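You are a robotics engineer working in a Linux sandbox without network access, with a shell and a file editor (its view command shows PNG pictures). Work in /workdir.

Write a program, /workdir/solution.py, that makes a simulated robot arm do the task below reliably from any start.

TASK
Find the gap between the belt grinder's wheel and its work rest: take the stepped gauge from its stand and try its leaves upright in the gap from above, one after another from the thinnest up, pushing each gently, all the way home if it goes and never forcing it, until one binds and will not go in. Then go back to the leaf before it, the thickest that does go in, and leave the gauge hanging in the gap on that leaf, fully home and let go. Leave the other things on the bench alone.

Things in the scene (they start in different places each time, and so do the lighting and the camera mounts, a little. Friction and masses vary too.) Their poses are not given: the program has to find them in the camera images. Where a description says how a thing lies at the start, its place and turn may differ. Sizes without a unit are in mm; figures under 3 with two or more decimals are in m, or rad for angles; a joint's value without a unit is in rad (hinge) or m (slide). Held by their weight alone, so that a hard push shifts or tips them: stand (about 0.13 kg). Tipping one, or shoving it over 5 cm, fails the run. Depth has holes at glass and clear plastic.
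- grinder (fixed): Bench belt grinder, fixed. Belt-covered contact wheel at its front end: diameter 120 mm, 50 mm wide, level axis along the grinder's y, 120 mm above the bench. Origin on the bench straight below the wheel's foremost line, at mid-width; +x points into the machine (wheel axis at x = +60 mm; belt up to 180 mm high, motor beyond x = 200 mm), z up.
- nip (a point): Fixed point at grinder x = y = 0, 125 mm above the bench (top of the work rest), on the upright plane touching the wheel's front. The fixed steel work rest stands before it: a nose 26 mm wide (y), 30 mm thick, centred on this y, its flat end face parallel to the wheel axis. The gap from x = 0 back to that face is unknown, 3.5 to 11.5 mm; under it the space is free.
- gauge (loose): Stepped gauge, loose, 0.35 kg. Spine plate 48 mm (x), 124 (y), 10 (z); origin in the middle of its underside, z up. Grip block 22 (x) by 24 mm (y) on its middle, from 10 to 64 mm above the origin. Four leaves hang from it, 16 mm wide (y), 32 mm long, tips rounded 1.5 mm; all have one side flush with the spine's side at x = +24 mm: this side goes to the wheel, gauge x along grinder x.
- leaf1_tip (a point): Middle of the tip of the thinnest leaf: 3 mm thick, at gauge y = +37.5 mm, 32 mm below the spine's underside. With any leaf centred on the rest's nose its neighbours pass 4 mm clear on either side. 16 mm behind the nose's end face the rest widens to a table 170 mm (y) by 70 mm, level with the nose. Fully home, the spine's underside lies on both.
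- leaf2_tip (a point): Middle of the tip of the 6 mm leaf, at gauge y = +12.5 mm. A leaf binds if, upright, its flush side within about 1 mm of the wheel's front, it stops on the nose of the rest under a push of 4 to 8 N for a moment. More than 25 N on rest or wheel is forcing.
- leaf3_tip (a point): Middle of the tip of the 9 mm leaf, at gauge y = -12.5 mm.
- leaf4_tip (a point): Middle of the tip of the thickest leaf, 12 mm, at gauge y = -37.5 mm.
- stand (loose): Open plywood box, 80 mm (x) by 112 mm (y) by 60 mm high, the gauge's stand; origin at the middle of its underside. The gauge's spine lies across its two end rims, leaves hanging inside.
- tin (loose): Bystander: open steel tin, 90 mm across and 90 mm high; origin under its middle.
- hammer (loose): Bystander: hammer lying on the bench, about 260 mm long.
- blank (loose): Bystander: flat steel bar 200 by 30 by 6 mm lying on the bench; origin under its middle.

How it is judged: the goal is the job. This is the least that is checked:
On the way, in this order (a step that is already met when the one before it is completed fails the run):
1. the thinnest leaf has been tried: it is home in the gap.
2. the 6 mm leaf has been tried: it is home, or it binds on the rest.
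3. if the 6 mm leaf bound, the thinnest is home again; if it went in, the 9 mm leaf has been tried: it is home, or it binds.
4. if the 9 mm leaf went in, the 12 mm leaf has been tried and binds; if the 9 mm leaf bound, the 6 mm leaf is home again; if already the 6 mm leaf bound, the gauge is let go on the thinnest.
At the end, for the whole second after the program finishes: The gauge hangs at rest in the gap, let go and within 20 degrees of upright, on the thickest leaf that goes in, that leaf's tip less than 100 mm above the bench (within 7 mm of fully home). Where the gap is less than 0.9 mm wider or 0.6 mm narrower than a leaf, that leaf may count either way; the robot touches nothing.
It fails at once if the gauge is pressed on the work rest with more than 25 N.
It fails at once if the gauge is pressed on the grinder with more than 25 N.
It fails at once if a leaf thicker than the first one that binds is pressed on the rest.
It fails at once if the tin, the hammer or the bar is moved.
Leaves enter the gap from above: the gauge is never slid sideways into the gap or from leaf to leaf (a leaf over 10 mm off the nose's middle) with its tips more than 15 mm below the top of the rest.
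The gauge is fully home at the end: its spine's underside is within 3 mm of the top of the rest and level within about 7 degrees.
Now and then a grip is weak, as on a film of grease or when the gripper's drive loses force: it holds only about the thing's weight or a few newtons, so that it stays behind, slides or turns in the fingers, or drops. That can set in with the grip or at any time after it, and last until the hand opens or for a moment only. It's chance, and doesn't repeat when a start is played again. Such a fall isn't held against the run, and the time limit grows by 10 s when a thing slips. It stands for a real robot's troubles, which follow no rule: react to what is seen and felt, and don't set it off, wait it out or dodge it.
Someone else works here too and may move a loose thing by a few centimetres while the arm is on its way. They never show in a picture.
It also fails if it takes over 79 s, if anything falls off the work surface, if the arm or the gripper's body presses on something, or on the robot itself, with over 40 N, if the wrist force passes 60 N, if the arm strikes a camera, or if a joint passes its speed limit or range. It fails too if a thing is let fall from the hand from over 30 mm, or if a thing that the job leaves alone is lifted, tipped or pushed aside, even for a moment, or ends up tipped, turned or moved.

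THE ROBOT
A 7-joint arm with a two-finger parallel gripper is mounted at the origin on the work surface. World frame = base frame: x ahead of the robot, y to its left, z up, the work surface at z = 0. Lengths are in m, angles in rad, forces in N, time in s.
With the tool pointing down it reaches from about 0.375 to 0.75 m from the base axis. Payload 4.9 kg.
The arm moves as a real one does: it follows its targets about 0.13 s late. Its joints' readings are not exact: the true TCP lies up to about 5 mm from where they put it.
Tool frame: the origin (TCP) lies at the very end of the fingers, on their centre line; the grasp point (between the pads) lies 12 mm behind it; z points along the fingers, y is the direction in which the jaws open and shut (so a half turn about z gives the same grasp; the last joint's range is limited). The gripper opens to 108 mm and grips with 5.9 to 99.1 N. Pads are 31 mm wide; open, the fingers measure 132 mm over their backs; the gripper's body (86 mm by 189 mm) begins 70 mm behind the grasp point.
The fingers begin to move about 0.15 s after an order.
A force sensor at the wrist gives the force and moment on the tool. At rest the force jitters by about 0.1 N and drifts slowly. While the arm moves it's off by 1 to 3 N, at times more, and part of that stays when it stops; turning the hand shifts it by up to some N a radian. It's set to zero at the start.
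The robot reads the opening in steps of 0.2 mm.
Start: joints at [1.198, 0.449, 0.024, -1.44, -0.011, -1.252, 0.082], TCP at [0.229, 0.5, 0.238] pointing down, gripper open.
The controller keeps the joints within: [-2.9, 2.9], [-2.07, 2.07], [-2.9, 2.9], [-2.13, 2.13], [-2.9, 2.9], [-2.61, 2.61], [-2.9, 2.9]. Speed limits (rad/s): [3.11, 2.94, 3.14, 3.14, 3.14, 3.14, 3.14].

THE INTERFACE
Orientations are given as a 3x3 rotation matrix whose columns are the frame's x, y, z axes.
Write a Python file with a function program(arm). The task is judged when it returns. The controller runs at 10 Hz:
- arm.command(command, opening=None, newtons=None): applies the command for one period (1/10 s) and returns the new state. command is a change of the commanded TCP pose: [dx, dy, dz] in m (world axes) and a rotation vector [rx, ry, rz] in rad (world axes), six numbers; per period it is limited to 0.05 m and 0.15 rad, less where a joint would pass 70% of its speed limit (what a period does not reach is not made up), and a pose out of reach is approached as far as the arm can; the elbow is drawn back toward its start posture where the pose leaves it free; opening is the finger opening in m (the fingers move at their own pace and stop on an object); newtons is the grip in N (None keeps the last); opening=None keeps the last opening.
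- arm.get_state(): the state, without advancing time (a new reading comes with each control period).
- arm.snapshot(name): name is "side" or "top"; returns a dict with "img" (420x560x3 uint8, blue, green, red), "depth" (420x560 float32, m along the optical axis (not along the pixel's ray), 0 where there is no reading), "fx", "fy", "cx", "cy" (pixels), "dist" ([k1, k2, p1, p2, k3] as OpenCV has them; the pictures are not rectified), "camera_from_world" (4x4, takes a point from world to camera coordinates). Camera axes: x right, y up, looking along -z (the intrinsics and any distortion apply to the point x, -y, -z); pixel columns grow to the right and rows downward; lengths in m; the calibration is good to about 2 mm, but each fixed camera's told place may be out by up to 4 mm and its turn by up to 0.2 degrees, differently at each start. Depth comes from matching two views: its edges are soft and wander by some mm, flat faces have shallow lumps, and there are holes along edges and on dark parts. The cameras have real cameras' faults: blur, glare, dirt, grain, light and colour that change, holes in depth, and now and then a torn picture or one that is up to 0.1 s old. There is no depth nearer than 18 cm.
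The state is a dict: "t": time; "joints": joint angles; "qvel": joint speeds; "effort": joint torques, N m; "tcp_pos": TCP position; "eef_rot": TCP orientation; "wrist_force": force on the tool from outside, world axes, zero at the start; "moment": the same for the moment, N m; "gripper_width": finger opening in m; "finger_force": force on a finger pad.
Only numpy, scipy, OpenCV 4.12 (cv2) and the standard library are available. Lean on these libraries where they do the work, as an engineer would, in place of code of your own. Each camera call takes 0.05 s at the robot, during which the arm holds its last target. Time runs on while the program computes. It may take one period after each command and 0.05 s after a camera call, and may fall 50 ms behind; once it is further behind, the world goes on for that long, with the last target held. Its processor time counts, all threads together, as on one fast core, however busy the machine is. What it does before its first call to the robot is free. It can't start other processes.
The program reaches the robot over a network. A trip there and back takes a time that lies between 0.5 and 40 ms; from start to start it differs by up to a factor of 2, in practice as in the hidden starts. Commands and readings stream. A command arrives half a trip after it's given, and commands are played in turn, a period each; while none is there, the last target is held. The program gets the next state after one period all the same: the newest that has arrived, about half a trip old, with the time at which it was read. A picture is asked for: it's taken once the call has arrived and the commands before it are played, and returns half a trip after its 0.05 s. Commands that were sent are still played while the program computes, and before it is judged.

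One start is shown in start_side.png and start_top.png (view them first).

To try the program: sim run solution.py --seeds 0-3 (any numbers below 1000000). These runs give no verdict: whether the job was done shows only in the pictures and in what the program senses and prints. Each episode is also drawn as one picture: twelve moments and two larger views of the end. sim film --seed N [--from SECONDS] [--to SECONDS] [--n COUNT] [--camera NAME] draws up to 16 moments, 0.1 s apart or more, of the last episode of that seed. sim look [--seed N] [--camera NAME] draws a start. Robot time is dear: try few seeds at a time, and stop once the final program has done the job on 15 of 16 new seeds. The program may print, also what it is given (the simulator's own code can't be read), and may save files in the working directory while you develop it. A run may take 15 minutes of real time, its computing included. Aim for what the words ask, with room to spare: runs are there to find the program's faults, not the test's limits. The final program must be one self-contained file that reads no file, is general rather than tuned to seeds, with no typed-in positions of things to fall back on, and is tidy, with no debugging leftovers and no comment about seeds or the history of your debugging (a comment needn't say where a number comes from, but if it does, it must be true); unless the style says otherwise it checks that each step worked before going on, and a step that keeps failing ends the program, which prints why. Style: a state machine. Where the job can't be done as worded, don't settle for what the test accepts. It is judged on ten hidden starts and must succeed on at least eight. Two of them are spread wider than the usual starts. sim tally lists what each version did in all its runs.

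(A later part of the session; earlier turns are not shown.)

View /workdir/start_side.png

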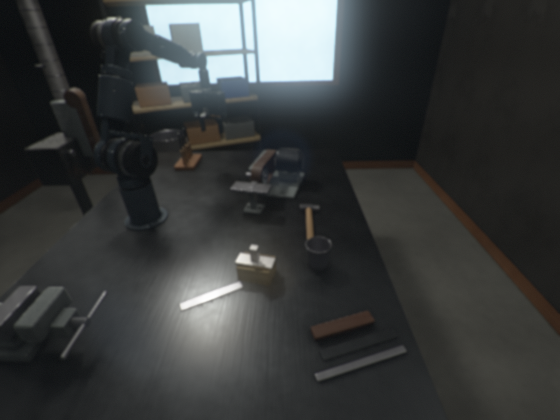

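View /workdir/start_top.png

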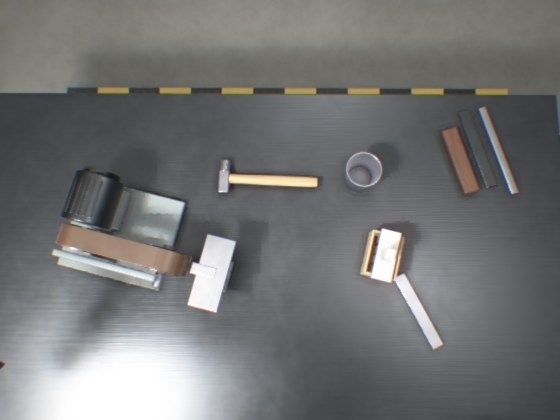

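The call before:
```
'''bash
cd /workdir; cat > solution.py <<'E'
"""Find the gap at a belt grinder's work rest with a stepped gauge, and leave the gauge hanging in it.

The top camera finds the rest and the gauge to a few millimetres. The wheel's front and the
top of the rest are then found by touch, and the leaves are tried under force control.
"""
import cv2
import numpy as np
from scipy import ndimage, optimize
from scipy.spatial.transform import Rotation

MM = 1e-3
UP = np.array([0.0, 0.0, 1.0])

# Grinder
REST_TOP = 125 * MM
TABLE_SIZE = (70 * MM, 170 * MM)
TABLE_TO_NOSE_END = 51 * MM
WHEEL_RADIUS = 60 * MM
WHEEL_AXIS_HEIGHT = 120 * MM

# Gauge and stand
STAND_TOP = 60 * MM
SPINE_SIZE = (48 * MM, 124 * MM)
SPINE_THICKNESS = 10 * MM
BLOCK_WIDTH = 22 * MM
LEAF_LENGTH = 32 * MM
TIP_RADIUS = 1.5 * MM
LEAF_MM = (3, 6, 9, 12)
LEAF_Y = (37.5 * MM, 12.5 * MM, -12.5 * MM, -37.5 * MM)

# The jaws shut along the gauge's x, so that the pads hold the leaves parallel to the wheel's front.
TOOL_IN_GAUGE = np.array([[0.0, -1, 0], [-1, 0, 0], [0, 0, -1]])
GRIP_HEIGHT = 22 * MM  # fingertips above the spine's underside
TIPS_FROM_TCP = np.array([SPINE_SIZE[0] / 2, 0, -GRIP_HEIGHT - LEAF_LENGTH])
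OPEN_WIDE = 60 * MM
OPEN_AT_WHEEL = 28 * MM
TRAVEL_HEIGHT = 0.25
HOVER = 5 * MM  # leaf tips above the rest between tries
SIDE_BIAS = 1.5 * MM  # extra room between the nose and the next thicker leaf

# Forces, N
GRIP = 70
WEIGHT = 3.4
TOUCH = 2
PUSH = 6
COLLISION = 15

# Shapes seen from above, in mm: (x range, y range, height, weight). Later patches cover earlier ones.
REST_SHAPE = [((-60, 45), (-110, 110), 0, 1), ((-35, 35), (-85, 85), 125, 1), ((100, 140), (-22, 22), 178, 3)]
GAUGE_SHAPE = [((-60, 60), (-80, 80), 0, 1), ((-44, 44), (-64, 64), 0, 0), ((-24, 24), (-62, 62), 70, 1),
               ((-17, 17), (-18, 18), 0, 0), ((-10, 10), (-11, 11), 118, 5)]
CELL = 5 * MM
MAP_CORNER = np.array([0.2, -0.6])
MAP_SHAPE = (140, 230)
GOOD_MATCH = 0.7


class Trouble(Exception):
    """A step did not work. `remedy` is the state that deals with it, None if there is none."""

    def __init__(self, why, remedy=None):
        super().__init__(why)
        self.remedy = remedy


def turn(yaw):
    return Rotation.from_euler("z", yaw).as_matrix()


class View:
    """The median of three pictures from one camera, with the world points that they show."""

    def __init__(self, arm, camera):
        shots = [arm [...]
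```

```text
seed 1: ran (54.46 s, 0.83 s of it while the program computed)
  peaks : {'wrist_N': 6.53, 'joint_speed': 0.31}
    DBG shift [ 0.84   0.328 -0.41 ]
    DBG load [ 0.162 -0.011 -3.093] [ 0.016  0.005 -0.002]
    DBG wheel [  6.837 -39.346   4.885] 5.773738040255945
    DBG depth 31.93269416339003 [  5.521 -39.352 -31.937] 5.773738040255945 [-1.737  0.054  9.057]
     26.7 s  the 3 mm leaf is home
    DBG depth 32.031738728871204 [  5.41  -14.291 -31.981] 5.785612733235086 [-0.769  1.123  8.383]
     35.8 s  the 6 mm leaf is home
    DBG depth 2.342500171162838 [ 6.101 10.764 -2.326] 5.777367724968584 [ 0.576 -0.274  5.178]
     41.8 s  the 9 mm leaf binds
    DBG depth 32.00437872491241 [  5.389 -14.299 -31.978] 5.777367724968584 [-1.57   0.655  9.139]
     50.3 s  the 6 mm leaf is home
    END 52.675
seed 1 drawn, picture: /workdir/pics/film_10_1.png
1 run
 14.1 aim 1.00 -39.00 29.20 |tip 0.58 -38.88 30.47 |F 0.4 0.0 -2.9 |M 0.00 0.02 -0.01 |21.6 70
 14.2 aim 1.00 -39.00 28.40 |tip 0.82 -39.13 30.03 |F 0.3 -0.1 -2.5 |M 0.01 0.01 0.00 |21.6 70
 14.3 aim 1.00 -39.00 27.60 |tip 1.03 -39.53 29.45 |F 0.3 0.2 -2.8 |M -0.00 0.01 0.00 |21.6 70
 14.4 aim 1.00 -39.00 26.80 |tip 1.13 -39.77 28.76 |F 0.3 0.4 -2.6 |M 0.00 0.01 -0.01 |21.6 70
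 14.5 aim 1.00 -39.00 26.00 |tip 1.14 -39.51 27.82 |F 0.8 0.5 -3.3 |M 0.02 0.01 0.01 |21.6 70
 14.6 aim 1.00 -39.00 25.20 |tip 1.16 -39.39 26.94 |F 0.7 0.3 -3.1 |M 0.01 0.01 0.01 |21.6 70
 14.7 aim 1.00 -39.00 24.40 |tip 1.15 -39.34 26.11 |F 0.3 -0.1 -3.2 |M 0.00 0.03 0.01 |21.6 70
 14.8 aim 1.00 -39.00 23.60 |tip 1.17 -39.29 25.29 |F 0.2 -0.2 -3.2 |M 0.00 0.02 0.01 |21.6 70
 14.9 aim 1.00 -39.00 22.80 |tip 1.15 -39.24 24.46 |F 0.1 0.0 -2.7 |M 0.00 0.01 -0.00 |21.6 70
 15.0 aim 1.00 -39.00 22.00 |tip 1.15 -39.24 23.66 |F 0.2 0.2 -2.7 |M -0.01 0.01 0.00 |21.6 70
 15.1 aim 1.00 -39.00 21.20 |tip 1.14 -39.24 22.85 |F 0.1 0.1 -2.8 |M 0.00 0.02 -0.00 |21.6 70
 15.2 aim 1.00 -39.00 20.40 |tip 1.16 -39.23 22.04 |F -0.1 0.4 -3.0 |M -0.01 0.03 -0.01 |21.6 70
 15.3 aim 1.00 -39.00 19.60 |tip 1.16 -39.23 21.25 |F 0.5 0.4 -3.2 |M 0.02 0.02 -0.01 |21.6 70
 15.4 aim 1.00 -39.00 18.80 |tip 1.16 -39.22 20.44 |F -0.4 -0.1 -3.1 |M 0.00 0.03 -0.01 |21.6 70
 15.5 aim 1.00 -39.00 18.00 |tip 1.15 -39.23 19.64 |F -0.3 0.2 -2.8 |M -0.01 0.02 -0.01 |21.6 70
 15.6 aim 1.00 -39.00 17.20 |tip 1.15 -39.24 18.85 |F 0.1 0.4 -3.1 |M 0.01 0.01 0.00 |21.6 70
 15.7 aim 1.00 -39.00 16.40 |tip 1.16 -39.22 18.05 |F 0.2 0.5 -3.2 |M 0.00 0.01 0.02 |21.6 70
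 15.8 aim 1.00 -39.00 15.60 |tip 1.16 -39.21 17.24 |F 0.3 0.2 -3.6 |M -0.01 0.01 0.00 |21.6 70
 15.9 aim 1.00 -39.00 14.80 |tip 1.16 -39.22 16.43 |F 0.1 0.6 -3.1 |M 0.01 0.02 0.01 |21.6 70
 16.0 aim 1.00 -39.00 14.00 |tip 1.17 -39.21 15.64 |F 0.0 0.5 -2.9 |M 0.01 0.03 0.00 |21.6 70
 16.1 aim 1.00 -39.00 13.20 |tip 1.16 -39.22 14.84 |F -0.1 0.9 -3.2 |M 0.00 0.02 -0.02 |21.6 70
 16.2 aim 1.00 -39.00 12.40 |tip 1.17 -39.20 14.04 |F 0.4 0.7 -2.8 |M -0.00 0.02 0.00 |21.6 70
 16.3 aim 1.00 -39.00 11.60 |tip 1.15 -39.22 13.24 |F 0.4 0.3 -2.9 |M -0.01 0.01 -0.00 |21.6 70
 16.4 aim 1.00 -39.00 10.80 |tip 1.15 -39.21 12.44 |F 0.0 0.4 -2.6 |M -0.00 0.03 -0.00 |21.6 70
 16.5 aim 1.00 -39.00 10.00 |tip 1.15 -39.22 11.64 |F 0.2 0.6 -3.1 |M -0.01 0.02 -0.00 |21.6 70
 16.6 aim 1.00 -39.00 9.20 |tip 1.14 -39.20 10.83 |F 0.3 0.2 -3.0 |M 0.00 0.04 0.00 |21.6 70
 16.7 aim 1.00 -39.00 8.40 |tip 1.16 -39.21 10.04 |F 0.2 0.5 -2.7 |M 0.00 0.02 -0.00 |21.6 70
 16.8 aim 1.00 -39.00 7.60 |tip 1.15 -39.19 9.22 |F 0.0 0.3 -2.8 |M -0.00 0.04 0.01 |21.6 70
 16.9 aim 1.00 -39.00 6.80 |tip 1.15 -39.21 8.44 |F 0.3 0.4 -2.9 |M 0.01 0.01 0.00 |21.6 70
 17.0 aim 1.00 -39.00 6.00 |tip 1.15 -39.24 7.65 |F 0.1 0.5 -2.7 |M 0.01 0.02 -0.01 |21.6 70
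 17.1 aim 1.00 -39.00 5.20 |tip 1.16 -39.20 6.83 |F -0.0 0.4 -3.1 |M -0.02 0.02 -0.01 |21.6 70
 17.2 aim 1.00 -39.00 4.40 |tip 1.16 -39.22 6.04 |F 0.5 0.0 -3.0 |M -0.01 0.01 0.01 |21.6 70
 17.3 aim 1.00 -39.00 4.40 |tip 1.16 -39.19 5.26 |F 0.2 0.4 -2.9 |M -0.02 0.02 0.01 |21.6 70
 17.4 aim 1.00 -39.00 4.40 |tip 1.15 -39.16 4.91 |F 0.1 0.3 -3.2 |M -0.02 0.01 0.01 |21.6 70
 17.5 aim 1.00 -39.00 4.40 |tip 1.16 -39.15 4.86 |F 0.3 0.2 -2.9 |M 0.01 0.01 0.01 |21.6 70
 17.6 aim 1.50 -39.00 4.40 |tip 1.14 -39.12 4.86 |F 0.2 0.3 -2.9 |M 0.01 0.02 -0.01 |21.6 70
 17.7 aim 2.00 -39.00 4.40 |tip 1.41 -39.04 4.82 |F 0.1 0.4 -2.9 |M 0.00 0.03 0.01 |21.6 70
 17.8 aim 2.50 -39.00 4.40 |tip 1.92 -38.98 4.77 |F 0.4 0.3 -2.9 |M -0.01 0.02 0.01 |21.6 70
 17.9 aim 3.00 -39.00 4.40 |tip 2.42 -38.91 4.71 |F 0.3 -0.0 -2.7 |M -0.01 0.02 0.01 |21.6 70
 18.0 aim 3.50 -39.00 4.40 |tip 2.92 -38.84 4.66 |F 0.4 0.2 -2.8 |M -0.01 0.01 0.00 |21.6 70
 18.1 aim 4.00 -39.00 4.40 |tip 3.42 -38.94 4.71 |F 0.6 -0.1 -2.6 |M -0.00 0.02 0.01 |21.6 70
 18.2 aim 4.50 -39.00 4.40 |tip 3.92 -39.10 4.80 |F 0.0 0.2 -2.8 |M -0.01 0.02 -0.00 |21.6 70
 18.3 aim 5.00 -39.00 4.40 |tip 4.44 -39.18 4.82 |F -0.0 -0.1 -2.8 |M -0.01 0.02 0.00 |21.6 70
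 18.4 aim 5.50 -39.00 4.40 |tip 4.94 -39.23 4.85 |F -0.2 0.2 -2.6 |M -0.00 0.04 0.00 |21.6 70
 18.5 aim 6.00 -39.00 4.40 |tip 5.44 -39.28 4.87 |F -0.1 0.4 -2.5 |M 0.00 0.01 0.01 |21.6 70
 18.6 aim 6.50 -39.00 4.40 |tip 5.94 -39.33 4.89 |F 0.0 0.5 -3.0 |M -0.00 0.03 0.00 |21.6 70
 18.7 aim 7.00 -39.00 4.40 |tip 6.45 -39.34 4.88 |F -0.4 0.2 -3.0 |M -0.00 0.02 -0.01 |21.6 70
 18.8 aim 7.50 -39.00 4.40 |tip 6.84 -39.35 4.88 |F -1.9 0.2 -2.8 |M -0.04 0.54 0.07 |21.6 70
 18.9 aim 6.14 -39.00 4.70 |tip 6.90 -39.32 4.91 |F -2.9 0.0 -3.0 |M -0.07 0.82 0.11 |21.6 70
 19.0 aim 4.77 -39.00 5.00 |tip 6.81 -39.26 5.03 |F -1.0 0.1 -2.9 |M -0.03 0.26 0.04 |21.6 70
 19.1 aim 5.77 -39.00 5.00 |tip 6.41 -39.20 5.16 |F -0.6 0.4 -3.2 |M -0.00 0.01 -0.00 |21.6 70
 19.2 aim 5.77 -39.00 5.00 |tip 5.96 -39.20 5.25 |F -0.4 0.4 -2.8 |M -0.01 0.04 -0.01 |21.6 70
 19.3 aim 5.77 -39.00 5.00 |tip 5.88 -39.20 5.29 |F -0.3 0.1 -3.0 |M -0.02 0.01 -0.00 |21.6 70
 19.4 aim 5.77 -39.00 5.00 |tip 5.78 -39.20 5.32 |F -0.3 0.2 -3.0 |M 0.00 0.02 -0.00 |21.6 70
 19.5 aim 5.77 -39.00 5.00 |tip 5.70 -39.20 5.35 |F -0.2 0.0 -3.1 |M 0.00 0.02 -0.00 |21.6 70
 19.6 aim 5.77 -39.00 5.00 |tip 5.78 -39.22 5.39 |F -0.2 -0.0 -3.1 |M 0.01 0.03 -0.02 |21.6 70
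 19.7 aim 5.77 -39.00 4.20 |tip 5.84 -39.20 5.41 |F -0.2 0.4 -2.9 |M -0.01 0.03 -0.00 |21.6 70
 19.8 aim 5.76 -39.00 3.40 |tip 5.91 -39.22 5.41 |F -0.7 0.2 -3.1 |M 0.03 0.02 -0.01 |21.6 70
 19.9 aim 5.73 -39.00 2.60 |tip 5.98 -39.79 4.99 |F -0.3 -0.1 -3.0 |M -0.01 0.01 0.01 |21.6 70
 20.0 aim 5.69 -39.00 1.80 |tip 5.94 -39.52 3.90 |F -0.1 0.6 -3.0 |M 0.00 0.03 -0.01 |21.6 70
 20.1 aim 5.66 -39.00 1.00 |tip 5.89 -39.35 2.86 |F 0.0 0.8 -3.0 |M -0.00 0.02 -0.01 |21.6 70
 20.2 aim 5.63 -39.00 0.20 |tip 5.84 -39.27 1.94 |F 0.3 0.3 -2.7 |M 0.01 0.02 -0.01 |21.6 70
 20.3 aim 5.62 -39.00 -0.05 |tip 5.79 -39.24 1.11 |F 0.4 0.1 -3.1 |M 0.01 0.01 0.00 |21.6 70
 20.4 aim 5.62 -39.00 -0.30 |tip 5.77 -39.20 0.60 |F -0.1 0.3 -3.2 |M 0.01 0.01 -0.00 |21.6 70
 20.5 aim 5.62 -39.00 -0.55 |tip 5.77 -39.23 0.33 |F 0.1 0.1 -3.4 |M 0.02 0.03 -0.02 |21.6 70
 20.6 aim 5.62 -39.00 -0.80 |tip 5.78 -39.24 0.09 |F -0.1 0.3 -3.1 |M 0.01 0.01 -0.01 |21.6 70
 20.7 aim 5.62 -39.00 -1.05 |tip 5.79 -39.22 -0.18 |F -0.2 0.2 -2.9 |M -0.02 0.01 0.00 |21.6 70
 20.8 aim 5.61 -39.00 -1.30 |tip 5.77 -39.22 -0.43 |F -0.1 0.3 -2.8 |M 0.00 0.02 -0.02 |21.6 70
 20.9 aim 5.61 -39.00 -1.55 |tip 5.77 -39.23 -0.69 |F -0.4 0.6 -3.1 |M 0.00 0.03 -0.01 |21.6 70
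 21.0 aim 5.62 -39.00 -1.80 |tip 5.75 -39.22 -0.95 |F -0.2 0.2 -3.0 |M -0.00 0.01 -0.00 |21.6 70
 21.1 aim 5.62 -39.00 -2.05 |tip 5.77 -39.21 -1.21 |F -0.3 0.4 -2.8 |M -0.01 0.03 0.01 |21.6 70
 21.2 aim 5.62 -39.00 -2.30 |tip 5.76 -39.21 -1.45 |F -0.1 0.1 -3.2 |M 0.00 0.03 -0.01 |21.6 70
 21.3 aim 5.62 -39.00 -2.55 |tip 5.77 -39.21 -1.71 |F -0.0 0.0 -3.0 |M 0.01 0.03 -0.00 |21.6 70
 21.4 aim 5.62 -39.00 -2.80 |tip 5.79 -39.22 -1.96 |F -0.3 0.3 -3.0 |M 0.00 0.02 -0.01 |21.6 70
 21.5 aim 5.62 -39.00 -3.05 |tip 5.78 -39.21 -2.21 |F 0.0 0.1 -2.8 |M -0.00 0.02 0.02 |21.6 70
 21.6 aim 5.62 -39.00 -3.30 |tip 5.78 -39.21 -2.46 |F -0.1 0.4 -2.8 |M -0.00 0.04 0.00 |21.6 70
 21.7 aim 5.62 -39.00 -3.55 |tip 5.76 -39.22 -2.70 |F -0.1 0.1 -2.8 |M -0.01 0.04 0.00 |21.6 70
 21.8 aim 5.62 -39.00 -3.80 |tip 5.74 -39.22 -2.95 |F -0.2 0.0 -2.8 |M -0.01 0.05 0.00 |21.6 70
 21.9 aim 5.63 -39.00 -4.05 |tip 5.75 -39.20 -3.20 |F -0.3 0.1 -2.7 |M 0.01 0.06 0.01 |21.6 70
 22.0 aim 5.63 -39.00 -4.85 |tip 5.74 -39.23 -3.47 |F -0.3 0.4 -2.9 |M 0.01 0.08 0.01 |21.6 70
 22.1 aim 5.64 -39.00 -5.65 |tip 5.74 -39.25 -4.02 |F -0.3 -0.1 -2.6 |M 0.01 0.12 0.03 |21.6 70
 22.2 aim 5.65 -39.00 -6.45 |tip 5.71 -39.22 -4.81 |F -0.1 0.1 -3.0 |M 0.02 0.15 0.02 |21.6 70
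 22.3 aim 5.66 -39.00 -7.25 |tip 5.69 -39.19 -5.63 |F -0.8 -0.3 -2.6 |M 0.01 0.19 0.03 |21.6 70
 22.4 aim 5.68 -39.00 -8.05 |tip 5.70 -39.18 -6.44 |F -0.9 0.3 -2.6 |M -0.00 0.23 0.03 |21.6 70
 22.5 aim 5.69 -39.00 -8.85 |tip 5.71 -39.21 -7.21 |F -0.8 -0.1 -2.5 |M 0.00 0.27 0.04 |21.6 70
 22.6 aim 5.71 -39.00 -9.65 |tip 5.70 -39.21 -8.01 |F -0.5 -0.1 -2.3 |M 0.00 0.31 0.04 |21.6 70
 22.7 aim 5.72 -39.00 -10.45 |tip 5.73 -39.20 -8.81 |F -1.2 0.0 -2.2 |M -0.00 0.36 0.07 |21.6 70
 22.8 aim 5.73 -39.00 -11.25 |tip 5.69 -39.20 -9.60 |F -1.3 -0.3 -2.2 |M 0.01 0.41 0.06 |21.6 70
 22.9 aim 5.74 -39.00 -12.05 |tip 5.73 -39.23 -10.39 |F -1.3 -0.1 -2.2 |M -0.00 0.46 0.07 |21.6 70
 23.0 aim 5.75 -39.00 -12.85 |tip 5.71 -39.21 -11.18 |F -1.6 -0.2 -2.1 |M -0.01 0.53 0.07 |21.6 70
 23.1 aim 5.77 -39.00 -13.65 |tip 5.72 -39.20 -12.00 |F -1.2 0.1 -2.2 |M -0.00 0.58 0.09 |21.6 70
 23.2 aim 5.78 -39.00 -14.45 |tip 5.74 -39.21 -12.80 |F -2.1 -0.2 -2.2 |M -0.00 0.64 0.10 |21.6 70
 23.3 aim 5.77 -39.00 -15.25 |tip 5.74 -39.23 -13.58 |F -2.2 0.1 -2.1 |M 0.01 0.71 0.12 |21.6 70
 23.4 aim 5.75 -39.00 -16.05 |tip 5.73 -39.21 -14.40 |F -2.7 0.3 -2.0 |M -0.00 0.74 0.11 |21.6 70
 23.5 aim 5.71 -39.00 -16.85 |tip 5.73 -39.21 -15.19 |F -2.9 -0.1 -2.3 |M 0.01 0.79 0.13 |21.6 70
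 23.6 aim 5.67 -39.00 -17.65 |tip 5.73 -39.21 -16.00 |F -2.7 0.1 -2.1 |M -0.01 0.83 0.13 |21.6 70
 23.7 aim 5.63 -39.00 -18.45 |tip 5.72 -39.21 -16.80 |F -2.9 0.2 -2.0 |M -0.00 0.83 0.13 |21.6 70
 23.8 aim 5.58 -39.00 -19.25 |tip 5.72 -39.21 -17.61 |F -3.1 -0.0 -2.1 |M 0.01 0.85 0.13 |21.6 70
 23.9 aim 5.53 -39.00 -20.05 |tip 5.71 -39.19 -18.42 |F -2.8 -0.1 -2.1 |M 0.01 0.81 0.12 |21.6 70
 24.0 aim 5.48 -39.00 -20.85 |tip 5.69 -39.21 -19.21 |F -2.6 -0.5 -2.2 |M 0.00 0.81 0.13 |21.6 70
 24.1 aim 5.45 -39.00 -21.65 |tip 5.68 -39.21 -20.01 |F -2.7 0.2 -2.4 |M 0.01 0.78 0.13 |21.6 70
 24.2 aim 5.41 -39.00 -22.45 |tip 5.68 -39.22 -20.81 |F -2.6 0.2 -1.7 |M 0.00 0.76 0.11 |21.6 70
 24.3 aim 5.38 -39.00 -22.54 |tip 5.65 -39.21 -21.59 |F -2.6 -0.0 -1.8 |M 0.00 0.71 0.11 |21.6 70
 24.4 aim 5.34 -39.00 -23.34 |tip 5.65 -39.17 -22.04 |F -2.3 0.2 -2.3 |M 0.01 0.66 0.11 |21.6 70
 24.5 aim 5.32 -39.00 -24.14 |tip 5.63 -39.24 -22.52 |F -2.2 0.2 -2.5 |M 0.01 0.62 0.09 |21.6 70
 24.6 aim 5.30 -39.00 -24.94 |tip 5.62 -39.24 -23.29 |F -2.1 0.3 -2.6 |M -0.00 0.58 0.10 |21.6 70
 24.7 aim 5.29 -39.00 -25.74 |tip 5.60 -39.22 -24.11 |F -1.6 -0.0 -2.8 |M -0.01 0.53 0.09 |21.6 70
 24.8 aim 5.32 -39.00 -26.54 |tip 5.59 -39.20 -24.94 |F -1.6 -0.4 -2.7 |M 0.02 0.50 0.08 |21.6 70
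 24.9 aim 5.36 -39.00 -27.34 |tip 5.58 -39.20 -25.74 |F -1.7 0.2 -2.4 |M 0.00 0.50 0.08 |21.6 70
 25.0 aim 5.40 -39.00 -28.14 |tip 5.57 -39.21 -26.52 |F -2.0 -0.1 -3.0 |M 0.02 0.48 0.07 |21.6 70
 25.1 aim 5.39 -39.00 -28.94 |tip 5.57 -39.22 -27.30 |F -1.9 -0.2 -2.3 |M 0.01 0.51 0.08 |21.6 70
 25.2 aim 5.38 -39.00 -29.74 |tip 5.56 -39.21 -28.11 |F -1.7 -0.4 -2.1 |M -0.00 0.51 0.08 |21.6 70
 25.3 aim 5.43 -39.00 -30.54 |tip 5.54 -39.21 -28.90 |F -1.6 -0.2 -2.1 |M 0.01 0.50 0.08 |21.6 70
 25.4 aim 5.47 -39.00 -31.34 |tip 5.53 -39.20 -29.72 |F -1.5 0.2 -2.5 |M 0.01 0.53 0.09 |21.6 70
 25.5 aim 5.52 -39.00 -31.59 |tip 5.54 -39.19 -30.49 |F -2.0 -0.1 -2.4 |M 0.00 0.57 0.09 |21.6 70
 25.6 aim 5.51 -39.00 -31.84 |tip 5.54 -39.17 -30.99 |F -2.2 0.1 -2.3 |M 0.00 0.63 0.11 |21.6 70
 25.7 aim 5.50 -39.00 -32.09 |tip 5.55 -39.18 -31.23 |F -2.5 -0.0 -2.5 |M 0.04 0.68 0.13 |21.6 70
 25.8 aim 5.47 -39.00 -32.34 |tip 5.56 -39.20 -31.46 |F -2.4 0.0 -2.2 |M 0.03 0.68 0.13 |21.6 70
 25.9 aim 5.44 -39.00 -32.59 |tip 5.53 -39.23 -31.71 |F -2.3 -0.3 -2.2 |M 0.03 0.70 0.14 |21.6 70
 26.0 aim 5.42 -39.00 -32.84 |tip 5.52 -39.28 -31.83 |F -2.2 0.1 0.8 |M 0.21 0.64 0.13 |21.6 70
 26.1 aim 5.40 -39.00 -32.89 |tip 5.51 -39.33 -31.91 |F -2.4 0.3 4.2 |M 0.39 0.56 0.13 |21.6 70
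 26.2 aim 5.38 -39.00 -32.86 |tip 5.51 -39.38 -31.94 |F -2.2 0.7 5.9 |M 0.50 0.53 0.12 |21.6 70
 26.3 aim 5.36 -39.00 -32.80 |tip 5.50 -39.37 -31.94 |F -2.1 0.6 6.2 |M 0.50 0.51 0.14 |21.6 70
 26.4 aim 5.34 -39.00 -32.74 |tip 5.51 -39.38 -31.93 |F -2.1 0.5 6.0 |M 0.47 0.50 0.13 |21.6 70
 26.5 aim 5.33 -39.00 -32.68 |tip 5.50 -39.35 -31.94 |F -1.9 0.3 6.0 |M 0.43 0.48 0.11 |21.6 70
 26.6 aim 5.33 -39.00 -32.62 |tip 5.50 -39.37 -31.93 |F -2.0 0.3 6.0 |M 0.38 0.46 0.12 |21.6 70
 26.7 aim 5.32 -39.00 -32.55 |tip 5.52 -39.35 -31.94 |F -2.0 0.1 6.0 |M 0.34 0.47 0.12 |21.6 70
 26.8 aim 5.32 -39.00 -31.63 |tip 5.50 -39.35 -31.93 |F -1.9 0.1 5.9 |M 0.33 0.46 0.10 |21.6 70
 26.9 aim 5.32 -39.00 -28.96 |tip 5.52 -39.30 -31.89 |F -1.7 -0.6 3.5 |M 0.04 0.46 0.10 |21.6 70
 27.0 aim 5.32 -39.00 -24.80 |tip 5.51 -38.36 -30.91 |F -1.2 0.5 -3.6 |M -0.03 0.44 0.07 |21.6 70
 27.1 aim 5.32 -39.00 -19.56 |tip 5.59 -38.21 -27.32 |F -1.9 0.2 -3.8 |M -0.00 0.67 0.11 |21.6 70
 27.2 aim 5.32 -39.00 -13.75 |tip 5.65 -38.65 -21.96 |F -2.5 0.2 -3.9 |M -0.01 0.81 0.13 |21.6 70
 27.3 aim 5.32 -39.00 -7.93 |tip 5.68 -39.05 -15.94 |F -1.8 -0.3 -3.3 |M 0.01 0.58 0.11 |21.6 70
 27.4 aim 5.32 -39.00 -2.69 |tip 5.66 -39.26 -9.94 |F -0.6 0.5 -2.8 |M 0.00 0.35 0.07 |21.6 70
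 27.5 aim 5.32 -39.00 1.47 |tip 5.78 -39.33 -4.44 |F -0.9 0.6 -3.6 |M 0.01 0.33 0.04 |21.6 70
 27.6 aim 5.32 -39.00 4.14 |tip 6.03 -39.36 0.13 |F 0.1 -0.0 -2.7 |M 0.02 0.12 0.02 |21.6 70
 27.7 aim 5.32 -39.00 5.06 |tip 6.16 -39.38 3.38 |F -0.4 -0.2 -2.3 |M -0.01 -0.00 -0.00 |21.6 70
 27.8 aim 5.36 -36.61 5.06 |tip 5.94 -39.26 4.98 |F 0.1 0.1 -2.5 |M -0.03 0.03 0.01 |21.6 70
 27.9 aim 5.48 -30.36 5.06 |tip 5.84 -38.13 5.54 |F 0.2 -0.3 -3.2 |M -0.07 0.01 0.01 |21.6 70
 28.0 aim 5.62 -22.64 5.06 |tip 5.51 -33.05 5.19 |F -0.1 -0.2 -3.1 |M -0.05 0.01 0.01 |21.6 70
 28.1 aim 5.74 -16.39 5.06 |tip 5.17 -25.95 5.38 |F 0.1 -0.5 -3.0 |M 0.01 0.04 0.00 |21.6 70
 28.2 aim 5.79 -14.00 5.06 |tip 5.56 -19.40 5.92 |F 0.6 0.9 -3.0 |M 0.06 0.01 -0.00 |21.6 70
 28.3 aim 5.79 -14.00 5.06 |tip 5.91 -15.66 6.25 |F -0.7 0.8 -3.1 |M 0.07 0.02 0.01 |21.6 70
 28.4 aim 5.79 -14.00 5.06 |tip 6.04 -14.66 6.06 |F -0.2 0.0 -3.3 |M 0.00 0.01 -0.01 |21.6 70
 28.5 aim 5.79 -14.00 5.06 |tip 6.00 -14.56 5.93 |F -0.2 -0.3 -2.9 |M 0.01 0.02 0.02 |21.6 70
 28.6 aim 5.79 -14.00 5.06 |tip 5.89 -14.50 5.90 |F -0.3 -0.1 -2.9 |M 0.01 0.02 -0.00 |21.6 70
 28.7 aim 5.79 -14.00 5.06 |tip 5.89 -14.43 5.88 |F -0.2 -0.0 -3.0 |M -0.00 0.02 -0.00 |21.6 70
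 28.8 aim 5.76 -14.00 4.26 |tip 5.92 -14.37 5.75 |F -0.2 -0.0 -2.8 |M 0.01 0.02 -0.01 |21.6 70
< truncated lines 165-168 >
...3.0 |M -0.01 0.01 0.00 |21.6 70
 29.3 aim 5.66 -14.00 0.26 |tip 5.84 -14.20 1.88 |F 0.4 0.1 -3.0 |M 0.01 0.01 0.01 |21.6 70
 29.4 aim 5.65 -14.00 0.01 |tip 5.82 -14.21 1.12 |F 0.7 0.1 -2.8 |M -0.01 0.01 0.00 |21.6 70
 29.5 aim 5.64 -14.00 -0.24 |tip 5.80 -14.18 0.63 |F 0.3 0.3 -3.1 |M -0.00 0.02 -0.00 |21.6 70
 29.6 aim 5.64 -14.00 -0.49 |tip 5.81 -14.22 0.37 |F 0.2 -0.1 -2.8 |M -0.02 0.02 -0.00 |21.6 70
 29.7 aim 5.64 -14.00 -0.74 |tip 5.79 -14.25 0.15 |F 0.1 -0.1 -3.0 |M -0.00 0.03 0.00 |21.6 70
 29.8 aim 5.64 -14.00 -0.99 |tip 5.78 -14.21 -0.13 |F 0.3 0.5 -2.9 |M -0.02 0.01 0.00 |21.6 70
 29.9 aim 5.64 -14.00 -1.24 |tip 5.79 -14.23 -0.37 |F 0.2 0.1 -2.9 |M -0.00 0.02 0.02 |21.6 70
 30.0 aim 5.64 -14.00 -1.49 |tip 5.78 -14.20 -0.64 |F 0.3 0.1 -2.9 |M -0.02 0.03 0.00 |21.6 70
 30.1 aim 5.64 -14.00 -1.74 |tip 5.79 -14.20 -0.89 |F 0.0 0.0 -2.7 |M 0.00 0.01 -0.00 |21.6 70
 30.2 aim 5.63 -14.00 -1.99 |tip 5.78 -14.22 -1.14 |F 0.4 0.4 -2.8 |M 0.01 0.02 0.01 |21.6 70
 30.3 aim 5.64 -14.00 -2.24 |tip 5.77 -14.20 -1.39 |F 0.1 0.2 -2.9 |M 0.02 0.02 0.01 |21.6 70
 30.4 aim 5.64 -14.00 -2.49 |tip 5.76 -14.22 -1.63 |F 0.2 -0.0 -2.7 |M 0.01 0.05 0.01 |21.6 70
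 30.5 aim 5.64 -14.00 -2.74 |tip 5.75 -14.21 -1.88 |F 0.2 -0.2 -2.7 |M -0.01 0.05 0.02 |21.6 70
 30.6 aim 5.65 -14.00 -2.99 |tip 5.76 -14.20 -2.14 |F 0.0 -0.3 -2.9 |M 0.00 0.09 0.02 |21.6 70
 30.7 aim 5.66 -14.00 -3.24 |tip 5.74 -14.21 -2.38 |F 0.1 -0.0 -2.9 |M 0.01 0.11 0.01 |21.6 70
 30.8 aim 5.67 -14.00 -3.49 |tip 5.74 -14.21 -2.63 |F 0.1 0.4 -2.9 |M -0.00 0.13 0.03 |21.6 70
 30.9 aim 5.68 -14.00 -3.74 |tip 5.73 -14.20 -2.89 |F -0.2 0.1 -2.8 |M -0.00 0.17 0.03 |21.6 70
 31.0 aim 5.69 -14.00 -3.99 |tip 5.73 -14.21 -3.13 |F -0.5 -0.2 -2.9 |M 0.01 0.22 0.03 |21.6 70
 31.1 aim 5.70 -14.00 -4.79 |tip 5.73 -14.20 -3.40 |F -0.6 -0.2 -2.7 |M 0.02 0.26 0.03 |21.6 70
 31.2 aim 5.71 -14.00 -5.59 |tip 5.72 -14.24 -3.95 |F -0.7 0.1 -2.6 |M 0.01 0.34 0.04 |21.6 70
 31.3 aim 5.72 -14.00 -6.39 |tip 5.70 -14.21 -4.74 |F -1.4 -0.1 -2.2 |M 0.00 0.39 0.05 |21.6 70
 31.4 aim 5.74 -14.00 -7.19 |tip 5.70 -14.19 -5.56 |F -1.5 0.2 -2.1 |M 0.01 0.46 0.05 |21.6 70
 31.5 aim 5.76 -14.00 -7.99 |tip 5.70 -14.19 -6.36 |F -1.7 0.0 -2.3 |M 0.00 0.52 0.07 |21.6 70
 31.6 aim 5.77 -14.00 -8.79 |tip 5.70 -14.19 -7.15 |F -2.2 0.2 -2.6 |M 0.03 0.62 0.07 |21.6 70
 31.7 aim 5.76 -14.00 -9.59 |tip 5.70 -14.20 -7.94 |F -2.3 0.3 -2.7 |M 0.02 0.70 0.08 |21.6 70
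 31.8 aim 5.73 -14.00 -10.39 |tip 5.70 -14.20 -8.73 |F -2.7 0.3 -2.4 |M 0.02 0.74 0.10 |21.6 70
 31.9 aim 5.70 -14.00 -11.19 |tip 5.72 -14.21 -9.53 |F -2.4 0.5 -2.1 |M 0.01 0.78 0.10 |21.6 70
 32.0 aim 5.67 -14.00 -11.99 |tip 5.70 -14.19 -10.34 |F -2.4 0.3 -2.3 |M 0.02 0.83 0.11 |21.6 70
 32.1 aim 5.64 -14.00 -12.79 |tip 5.69 -14.22 -11.13 |F -2.7 0.3 -2.7 |M 0.03 0.85 0.12 |21.6 70
 32.2 aim 5.60 -14.00 -13.59 |tip 5.69 -14.20 -11.95 |F -3.1 0.4 -2.5 |M 0.01 0.87 0.11 |21.6 70
 32.3 aim 5.55 -14.00 -14.39 |tip 5.68 -14.21 -12.75 |F -3.2 0.5 -2.1 |M 0.02 0.87 0.11 |21.6 70
 32.4 aim 5.49 -14.00 -15.19 |tip 5.68 -14.22 -13.54 |F -2.5 0.1 -2.2 |M 0.01 0.87 0.11 |21.6 70
 32.5 aim 5.46 -14.00 -15.99 |tip 5.66 -14.22 -14.34 |F -2.7 0.4 -2.0 |M 0.01 0.84 0.11 |21.6 70
 32.6 aim 5.42 -14.00 -16.79 |tip 5.63 -14.21 -15.15 |F -2.9 0.2 -2.3 |M 0.02 0.81 0.11 |21.6 70
 32.7 aim 5.37 -14.00 -17.59 |tip 5.64 -14.20 -15.96 |F -2.7 0.5 -2.2 |M 0.02 0.78 0.09 |21.6 70
 32.8 aim 5.33 -14.00 -18.39 |tip 5.62 -14.20 -16.76 |F -2.2 0.7 -2.0 |M 0.00 0.73 0.09 |21.6 70
 32.9 aim 5.32 -14.00 -19.19 |tip 5.60 -14.20 -17.56 |F -2.2 0.4 -1.7 |M 0.01 0.68 0.10 |21.6 70
 33.0 aim 5.30 -14.00 -19.28 |tip 5.60 -14.21 -18.34 |F -1.9 0.5 -2.0 |M 0.00 0.63 0.10 |21.6 70
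 33.1 aim 5.29 -14.00 -20.08 |tip 5.58 -14.18 -18.77 |F -2.1 0.6 -2.2 |M 0.02 0.59 0.08 |21.6 70
 33.2 aim 5.27 -14.00 -20.88 |tip 5.56 -14.24 -19.25 |F -1.9 0.5 -2.2 |M 0.03 0.57 0.08 |21.6 70
 33.3 aim 5.27 -14.00 -21.68 |tip 5.56 -14.24 -20.03 |F -2.0 0.2 -2.1 |M 0.01 0.53 0.07 |21.6 70
 33.4 aim 5.26 -14.00 -22.48 |tip 5.55 -14.21 -20.86 |F -1.8 0.6 -2.7 |M 0.01 0.50 0.06 |21.6 70
 33.5 aim 5.25 -14.00 -23.28 |tip 5.52 -14.22 -21.66 |F -1.6 0.3 -2.7 |M 0.02 0.47 0.05 |21.6 70
 33.6 aim 5.30 -14.00 -24.08 |tip 5.51 -14.21 -22.47 |F -1.3 0.6 -2.5 |M 0.01 0.44 0.05 |21.6 70
 33.7 aim 5.36 -14.00 -24.88 |tip 5.51 -14.19 -23.25 |F -1.1 0.1 -2.3 |M 0.01 0.44 0.06 |21.6 70
 33.8 aim 5.42 -14.00 -25.68 |tip 5.50 -14.20 -24.05 |F -1.6 0.1 -2.8 |M 0.01 0.48 0.06 |21.6 70
 33.9 aim 5.47 -14.00 -26.48 |tip 5.51 -14.20 -24.84 |F -1.8 0.4 -2.2 |M 0.02 0.53 0.07 |21.6 70
 34.0 aim 5.47 -14.00 -27.28 |tip 5.51 -14.21 -25.64 |F -2.6 0.2 -2.8 |M 0.01 0.57 0.07 |21.6 70
 34.1 aim 5.44 -14.00 -28.08 |tip 5.49 -14.19 -26.44 |F -2.6 0.1 -2.4 |M -0.00 0.62 0.09 |21.6 70
 34.2 aim 5.40 -14.00 -28.88 |tip 5.49 -14.20 -27.24 |F -2.4 0.3 -2.6 |M 0.01 0.64 0.09 |21.6 70
 34.3 aim 5.37 -14.00 -29.68 |tip 5.47 -14.21 -28.04 |F -2.4 0.5 -2.0 |M 0.02 0.63 0.07 |21.6 70
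 34.4 aim 5.34 -14.00 -30.48 |tip 5.47 -14.22 -28.83 |F -2.9 0.5 -2.2 |M 0.02 0.66 0.07 |21.6 70
 34.5 aim 5.30 -14.00 -31.28 |tip 5.48 -14.21 -29.64 |F -2.4 0.2 -2.2 |M 0.01 0.63 0.10 |21.6 70
 34.6 aim 5.27 -14.00 -31.53 |tip 5.46 -14.19 -30.43 |F -2.4 0.4 -1.9 |M 0.01 0.62 0.09 |21.6 70
 34.7 aim 5.24 -14.00 -31.78 |tip 5.45 -14.16 -30.93 |F -2.3 0.4 -2.1 |M 0.01 0.60 0.08 |21.6 70
 34.8 aim 5.22 -14.00 -32.03 |tip 5.47 -14.20 -31.18 |F -2.2 0.4 -2.3 |M 0.03 0.57 0.09 |21.6 70
 34.9 aim 5.20 -14.00 -32.28 |tip 5.45 -14.20 -31.42 |F -2.3 0.1 -2.4 |M 0.03 0.53 0.08 |21.6 70
 35.0 aim 5.18 -14.00 -32.53 |tip 5.44 -14.22 -31.67 |F -2.0 0.2 -2.1 |M 0.01 0.52 0.07 |21.6 70
 35.1 aim 5.17 -14.00 -32.78 |tip 5.44 -14.25 -31.90 |F -1.8 0.3 -0.5 |M 0.07 0.46 0.07 |21.6 70
 35.2 aim 5.16 -14.00 -32.85 |tip 5.43 -14.30 -31.95 |F -1.4 0.8 2.7 |M 0.29 0.35 0.08 |21.6 70
 35.3 aim 5.16 -14.00 -32.86 |tip 5.40 -14.32 -31.97 |F -1.1 1.4 5.3 |M 0.42 0.25 0.08 |21.6 70
 35.4 aim 5.16 -14.00 -32.82 |tip 5.41 -14.31 -31.99 |F -1.0 1.4 6.5 |M 0.45 0.20 0.07 |21.6 70
 35.5 aim 5.16 -14.00 -32.75 |tip 5.40 -14.32 -31.99 |F -1.0 1.5 6.3 |M 0.45 0.21 0.08 |21.6 70
 35.6 aim 5.16 -14.00 -32.69 |tip 5.39 -14.31 -31.97 |F -0.9 1.3 6.1 |M 0.39 0.22 0.06 |21.6 70
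 35.7 aim 5.16 -14.00 -32.63 |tip 5.41 -14.32 -31.97 |F -0.9 1.2 5.8 |M 0.35 0.23 0.06 |21.6 70
 35.8 aim 5.16 -14.00 -32.57 |tip 5.41 -14.29 -31.98 |F -1.0 1.0 5.5 |M 0.32 0.21 0.06 |21.6 70
 35.9 aim 5.16 -14.00 -31.65 |tip 5.41 -14.30 -31.97 |F -1.0 0.8 5.5 |M 0.28 0.21 0.08 |21.6 70
 36.0 aim 5.16 -14.00 -28.98 |tip 5.41 -14.24 -31.93 |F -0.9 -0.6 1.6 |M -0.11 0.26 0.04 |21.6 70
 36.1 aim 5.16 -14.00 -24.82 |tip 5.40 -13.21 -30.87 |F -0.5 0.3 -3.5 |M 0.01 0.20 0.03 |21.6 70
 36.2 aim 5.16 -14.00 -19.58 |tip 5.52 -13.29 -27.18 |F -2.3 0.9 -4.1 |M -0.00 0.65 0.08 |21.6 70
 36.3 aim 5.16 -14.00 -13.78 |tip 5.52 -13.78 -21.85 |F -1.2 0.5 -3.7 |M -0.01 0.42 0.05 |21.6 70
 36.4 aim 5.16 -14.00 -7.97 |tip 5.54 -14.13 -15.92 |F -2.2 0.1 -2.4 |M 0.00 0.29 0.05 |21.6 70
 36.5 aim 5.16 -14.00 -2.73 |tip 5.56 -14.30 -9.97 |F -0.8 0.3 -2.8 |M -0.00 0.10 0.01 |21.6 70
 36.6 aim 5.16 -14.00 1.43 |tip 5.47 -14.36 -4.47 |F 0.2 0.4 -2.6 |M 0.00 0.01 0.00 |21.6 70
 36.7 aim 5.16 -14.00 4.10 |tip 5.32 -14.36 0.10 |F -0.4 0.5 -2.1 |M 0.00 0.02 0.00 |21.6 70
 36.8 aim 5.16 -14.00 5.02 |tip 5.33 -14.34 3.33 |F 0.2 -0.3 -3.0 |M 0.01 0.03 0.01 |21.6 70
 36.9 aim 5.22 -11.61 5.02 |tip 5.47 -14.24 4.93 |F -0.0 0.0 -2.7 |M -0.03 0.01 0.01 |21.6 70
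 37.0 aim 5.38 -5.36 5.02 |tip 5.60 -13.14 5.51 |F 0.1 -0.0 -2.2 |M -0.10 0.03 -0.00 |21.6 70
 37.1 aim 5.56 2.36 5.02 |tip 5.74 -8.01 5.18 |F -0.2 -0.3 -3.0 |M -0.06 0.02 0.01 |21.6 70
 37.2 aim 5.72 8.61 5.02 |tip 5.50 -0.90 5.33 |F 0.8 0.1 -2.9 |M 0.02 0.04 0.01 |21.6 70
 37.3 aim 5.78 11.00 5.02 |tip 5.56 5.60 5.87 |F 0.2 0.8 -2.2 |M 0.06 0.03 -0.01 |21.6 70
 37.4 aim 5.78 11.00 5.02 |tip 5.91 9.37 6.16 |F 1.3 0.2 -2.9 |M 0.07 0.01 0.01 |21.6 70
 37.5 aim 5.78 11.00 5.02 |tip 6.04 10.35 5.99 |F 0.1 -0.1 -3.1 |M 0.01 0.01 -0.01 |21.6 70
 37.6 aim 5.78 11.00 5.02 |tip 5.96 10.41 5.88 |F 0.1 -0.1 -3.2 |M 0.01 0.01 -0.01 |21.6 70
 37.7 aim 5.78 11.00 5.02 |tip 5.88 10.51 5.84 |F 0.3 -0.2 -3.1 |M 0.00 0.02 0.00 |21.6 70
 37.8 aim 5.78 11.00 5.02 |tip 5.85 10.57 5.82 |F 0.2 -0.2 -3.2 |M 0.01 0.04 -0.01 |21.6 70
 37.9 aim 5.76 11.00 4.22 |tip 5.88 10.64 5.68 |F 0.0 0.1 -3.0 |M 0.00 0.01 -0.00 |21.6 70
 38.0 aim 5.74 11.00 3.42 |tip 5.91 10.63 5.16 |F 0.6 0.0 -3.0 |M 0.00 0.01 0.01 |21.6 70
 38.1 aim 5.72 11.00 2.62 |tip 5.89 10.75 4.29 |F 0.5 0.3 -3.2 |M 0.00 0.02 0.01 |21.6 70
 38.2 aim 5.69 11.00 1.82 |tip 5.89 10.78 3.46 |F 0.3 0.2 -2.7 |M -0.02 0.02 0.00 |21.6 70
 38.3 aim 5.67 11.00 1.02 |tip 5.84 10.80 2.63 |F -0.1 -0.8 -3.0 |M -0.01 0.03 0.00 |21.6 70
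 38.4 aim 5.66 11.00 0.22 |tip 5.85 10.79 1.85 |F -0.3 -0.3 -2.5 |M -0.01 0.01 0.00 |21.6 70
 38.5 aim 5.64 11.00 -0.03 |tip 5.82 10.81 1.07 |F -0.1 -0.2 -3.0 |M -0.01 0.03 0.00 |21.6 70
 38.6 aim 5.63 11.00 -0.28 |tip 5.80 10.83 0.57 |F 0.1 -0.3 -3.0 |M -0.01 0.02 0.00 |21.6 70
 38.7 aim 5.63 11.00 -0.53 |tip 5.79 10.78 0.33 |F 0.1 -0.2 -3.0 |M -0.01 0.02 -0.01 |21.6 70
 38.8 aim 5.63 11.00 -0.78 |tip 5.79 10.77 0.09 |F 0.2 -0.2 -2.7 |M -0.01 0.02 -0.00 |21.6 70
 38.9 aim 5.62 11.00 -1.03 |tip 5.78 10.77 -0.15 |F -0.2 -0.1 -2.8 |M -0.02 0.02 0.01 |21.6 70
 39.0 aim 5.62 11.00 -1.28 |tip 5.78 10.79 -0.42 |F 0.2 0.1 -2.8 |M -0.01 0.03 0.01 |21.6 70
 39.1 aim 5.62 11.00 -1.53 |tip 5.82 10.76 -0.66 |F 0.4 0.1 -2.3 |M -0.01 -0.08 0.01 |21.6 70
 39.2 aim 5.61 11.00 -1.78 |tip 5.91 10.72 -0.89 |F 1.0 -0.1 -1.8 |M -0.02 -0.20 0.02 |21.6 70
 39.3 aim 5.59 11.00 -1.87 |tip 6.00 10.70 -1.12 |F 1.4 0.1 -1.8 |M -0.01 -0.33 0.03 |21.6 70
 39.4 aim 5.54 11.00 -1.96 |tip 6.02 10.69 -1.27 |F 1.8 -0.1 -1.3 |M -0.03 -0.44 0.04 |21.6 70
 39.5 aim 5.54 11.00 -2.05 |tip 6.01 10.68 -1.36 |F 2.2 0.1 -1.1 |M -0.00 -0.57 0.06 |21.6 70
 39.6 aim 5.57 11.00 -2.13 |tip 5.99 10.70 -1.46 |F 2.6 0.2 -0.7 |M 0.00 -0.67 0.08 |21.6 70
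 39.7 aim 5.60 11.00 -2.20 |tip 6.00 10.68 -1.53 |F 2.9 0.1 -0.3 |M -0.03 -0.76 0.09 |21.6 70
 39.8 aim 5.65 11.00 -2.26 |tip 5.99 10.68 -1.61 |F 3.1 0.1 0.1 |M -0.02 -0.81 0.10 |21.6 70
 39.9 aim 5.71 11.00 -2.32 |tip 5.99 10.68 -1.68 |F 3.2 0.4 0.4 |M -0.01 -0.84 0.11 |21.6 70
 40.0 aim 5.77 11.00 -2.36 |tip 5.98 10.69 -1.72 |F 3.1 0.3 1.0 |M -0.01 -0.86 0.10 |21.6 70
 40.1 aim 5.82 11.00 -2.40 |tip 5.98 10.68 -1.75 |F 3.0 0.3 1.2 |M -0.03 -0.84 0.13 |21.6 70
 40.2 aim 5.88 11.00 -2.44 |tip 5.97 10.68 -1.80 |F 3.1 0.3 1.7 |M -0.03 -0.79 0.12 |21.6 70
 40.3 aim 5.93 11.00 -2.46 |tip 6.00 10.70 -1.85 |F 2.5 0.1 2.0 |M -0.05 -0.74 0.15 |21.6 70
 40.4 aim 5.96 11.00 -2.47 |tip 6.04 10.71 -1.95 |F 2.4 -0.3 0.8 |M -0.13 -0.62 0.19 |21.6 70
 40.5 aim 5.99 11.00 -2.51 |tip 6.04 10.73 -2.00 |F 2.5 -0.2 1.0 |M -0.15 -0.66 0.19 |21.6 70
 40.6 aim 6.02 11.00 -2.55 |tip 6.05 10.73 -2.02 |F 2.1 -0.2 0.9 |M -0.16 -0.58 0.20 |21.6 70
 40.7 aim 6.04 11.00 -2.59 |tip 6.04 10.71 -2.03 |F 2.0 -0.2 1.1 |M -0.16 -0.52 0.20 |21.6 70
 40.8 aim 6.05 11.00 -2.63 |tip 6.06 10.73 -2.05 |F 1.9 -0.3 1.3 |M -0.15 -0.49 0.21 |21.6 70
 40.9 aim 6.06 11.00 -2.66 |tip 6.07 10.74 -2.11 |F 1.9 -0.4 1.3 |M -0.16 -0.48 0.21 |21.6 70
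 41.0 aim 6.07 11.00 -2.69 |tip 6.06 10.74 -2.13 |F 1.8 -0.6 1.5 |M -0.18 -0.43 0.22 |21.6 70
 41.1 aim 6.07 11.00 -2.72 |tip 6.08 10.76 -2.17 |F 1.7 -0.4 1.3 |M -0.19 -0.42 0.23 |21.6 70
 41.2 aim 6.07 11.00 -2.75 |tip 6.08 10.76 -2.20 |F 1.4 -0.5 1.5 |M -0.17 -0.42 0.23 |21.6 70
 41.3 aim 6.07 11.00 -2.77 |tip 6.08 10.76 -2.22 |F 1.2 -0.6 1.7 |M -0.18 -0.34 0.23 |21.6 70
 41.4 aim 6.07 11.00 -2.80 |tip 6.08 10.75 -2.24 |F 1.3 -0.4 2.0 |M -0.18 -0.31 0.23 |21.6 70
 41.5 aim 6.07 11.00 -2.81 |tip 6.09 10.76 -2.28 |F 0.9 -0.3 2.0 |M -0.19 -0.26 0.23 |21.6 70
 41.6 aim 6.07 11.00 -2.83 |tip 6.10 10.77 -2.29 |F 1.0 -0.4 1.9 |M -0.19 -0.22 0.25 |21.6 70
 41.7 aim 6.07 11.00 -2.85 |tip 6.10 10.79 -2.32 |F 0.8 -0.4 2.2 |M -0.18 -0.19 0.23 |21.6 70
 41.8 aim 6.07 11.00 -2.86 |tip 6.10 10.76 -2.33 |F 0.8 -0.4 2.0 |M -0.19 -0.16 0.25 |21.6 70
 41.9 aim 6.07 11.00 -0.89 |tip 6.11 10.77 -2.34 |F 0.5 -0.6 2.0 |M -0.18 -0.11 0.24 |21.6 70
 42.0 aim 6.07 11.00 3.05 |tip 6.17 11.02 -2.13 |F 0.8 -2.6 -4.9 |M -0.68 -0.09 0.19 |21.6 70
 42.1 aim 6.07 11.00 5.02 |tip 6.11 12.44 0.37 |F -0.4 1.5 -2.4 |M 0.06 0.03 0.00 |21.6 70
 42.2 aim 6.04 8.61 5.02 |tip 6.38 11.41 3.75 |F -0.1 0.4 -2.2 |M 0.02 0.02 0.01 |21.6 70
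 42.3 aim 5.97 2.36 5.02 |tip 6.51 9.42 5.64 |F -0.1 0.1 -2.2 |M 0.08 0.01 -0.00 |21.6 70
 42.4 aim 5.88 -5.36 5.02 |tip 6.33 4.56 6.42 |F 0.3 0.5 -2.4 |M 0.05 0.03 -0.00 |21.6 70
 42.5 aim 5.81 -11.61 5.02 |tip 6.35 -2.46 6.01 |F -1.1 -0.6 -3.3 |M -0.02 0.00 0.01 |21.6 70
 42.6 aim 5.78 -14.00 5.02 |tip 6.09 -8.98 5.29 |F 1.1 -0.4 -2.5 |M -0.06 0.02 0.01 |21.6 70
 42.7 aim 5.78 -14.00 5.02 |tip 5.83 -12.73 4.85 |F 0.3 0.2 -2.7 |M -0.05 0.03 0.01 |21.6 70
 42.8 aim 5.78 -14.00 5.02 |tip 5.75 -13.72 5.01 |F -0.1 0.4 -3.1 |M -0.01 0.02 -0.00 |21.6 70
 42.9 aim 5.78 -14.00 5.02 |tip 5.84 -13.83 5.13 |F -0.2 0.6 -3.2 |M 0.00 0.01 -0.01 |21.6 70
 43.0 aim 5.78 -14.00 5.02 |tip 5.96 -13.90 5.15 |F -0.1 0.4 -3.1 |M -0.00 0.02 0.00 |21.6 70
 43.1 aim 5.78 -14.00 5.02 |tip 5.97 -13.99 5.19 |F -0.2 0.6 -3.2 |M 0.00 0.02 -0.00 |21.6 70
 43.2 aim 5.74 -14.00 4.22 |tip 5.96 -14.03 5.29 |F 0.3 0.6 -3.0 |M -0.01 0.03 -0.01 |21.6 70
 43.3 aim 5.70 -14.00 3.42 |tip 5.93 -14.20 5.30 |F -0.2 0.7 -3.1 |M 0.01 0.02 -0.00 |21.6 70
 43.4 aim 5.67 -14.00 2.62 |tip 5.98 -14.78 5.07 |F -0.1 0.5 -2.7 |M -0.00 0.01 -0.01 |21.6 70
 43.5 aim 5.63 -14.00 1.82 |tip 5.89 -14.61 4.28 |F 0.3 0.3 -2.6 |M 0.01 0.02 0.00 |21.6 70
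 43.6 aim 5.61 -14.00 1.02 |tip 5.82 -14.44 3.18 |F 0.1 0.3 -3.0 |M 0.00 0.01 0.01 |21.6 70
 43.7 aim 5.60 -14.00 0.22 |tip 5.75 -14.34 2.13 |F -0.2 0.3 -2.9 |M -0.00 0.02 -0.00 |21.6 70
 43.8 aim 5.60 -14.00 -0.58 |tip 5.72 -14.28 1.18 |F -0.1 0.2 -2.8 |M 0.01 0.03 0.00 |21.6 70
 43.9 aim 5.61 -14.00 -0.83 |tip 5.70 -14.25 0.34 |F -0.3 0.1 -2.8 |M -0.01 0.02 -0.00 |21.6 70
 44.0 aim 5.63 -14.00 -1.08 |tip 5.73 -14.19 -0.18 |F -0.2 0.1 -2.8 |M -0.00 0.02 -0.01 |21.6 70
 44.1 aim 5.64 -14.00 -1.33 |tip 5.75 -14.24 -0.44 |F -0.3 0.3 -2.7 |M -0.03 0.02 0.00 |21.6 70
 44.2 aim 5.64 -14.00 -1.58 |tip 5.78 -14.24 -0.69 |F -0.0 0.2 -2.6 |M -0.00 0.02 0.00 |21.6 70
 44.3 aim 5.64 -14.00 -1.83 |tip 5.79 -14.23 -0.94 |F 0.1 0.4 -2.9 |M -0.01 0.03 0.01 |21.6 70
 44.4 aim 5.64 -14.00 -2.08 |tip 5.80 -14.21 -1.22 |F 0.1 0.3 -2.8 |M 0.00 0.05 0.00 |21.6 70
 44.5 aim 5.64 -14.00 -2.33 |tip 5.78 -14.21 -1.48 |F 0.0 0.2 -2.8 |M -0.01 0.04 -0.00 |21.6 70
 44.6 aim 5.64 -14.00 -2.58 |tip 5.79 -14.22 -1.71 |F -0.5 0.1 -3.0 |M 0.01 0.08 0.00 |21.6 70
 44.7 aim 5.63 -14.00 -2.83 |tip 5.78 -14.20 -1.97 |F -0.4 0.1 -3.2 |M 0.01 0.11 0.00 |21.6 70
 44.8 aim 5.63 -14.00 -3.08 |tip 5.77 -14.19 -2.23 |F -0.5 0.1 -3.3 |M 0.02 0.17 0.01 |21.6 70
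 44.9 aim 5.64 -14.00 -3.33 |tip 5.77 -14.20 -2.47 |F -0.9 0.1 -3.0 |M 0.00 0.19 0.00 |21.6 70
 45.0 aim 5.64 -14.00 -3.58 |tip 5.75 -14.21 -2.72 |F -0.9 0.2 -3.1 |M -0.01 0.17 0.02 |21.6 70
```

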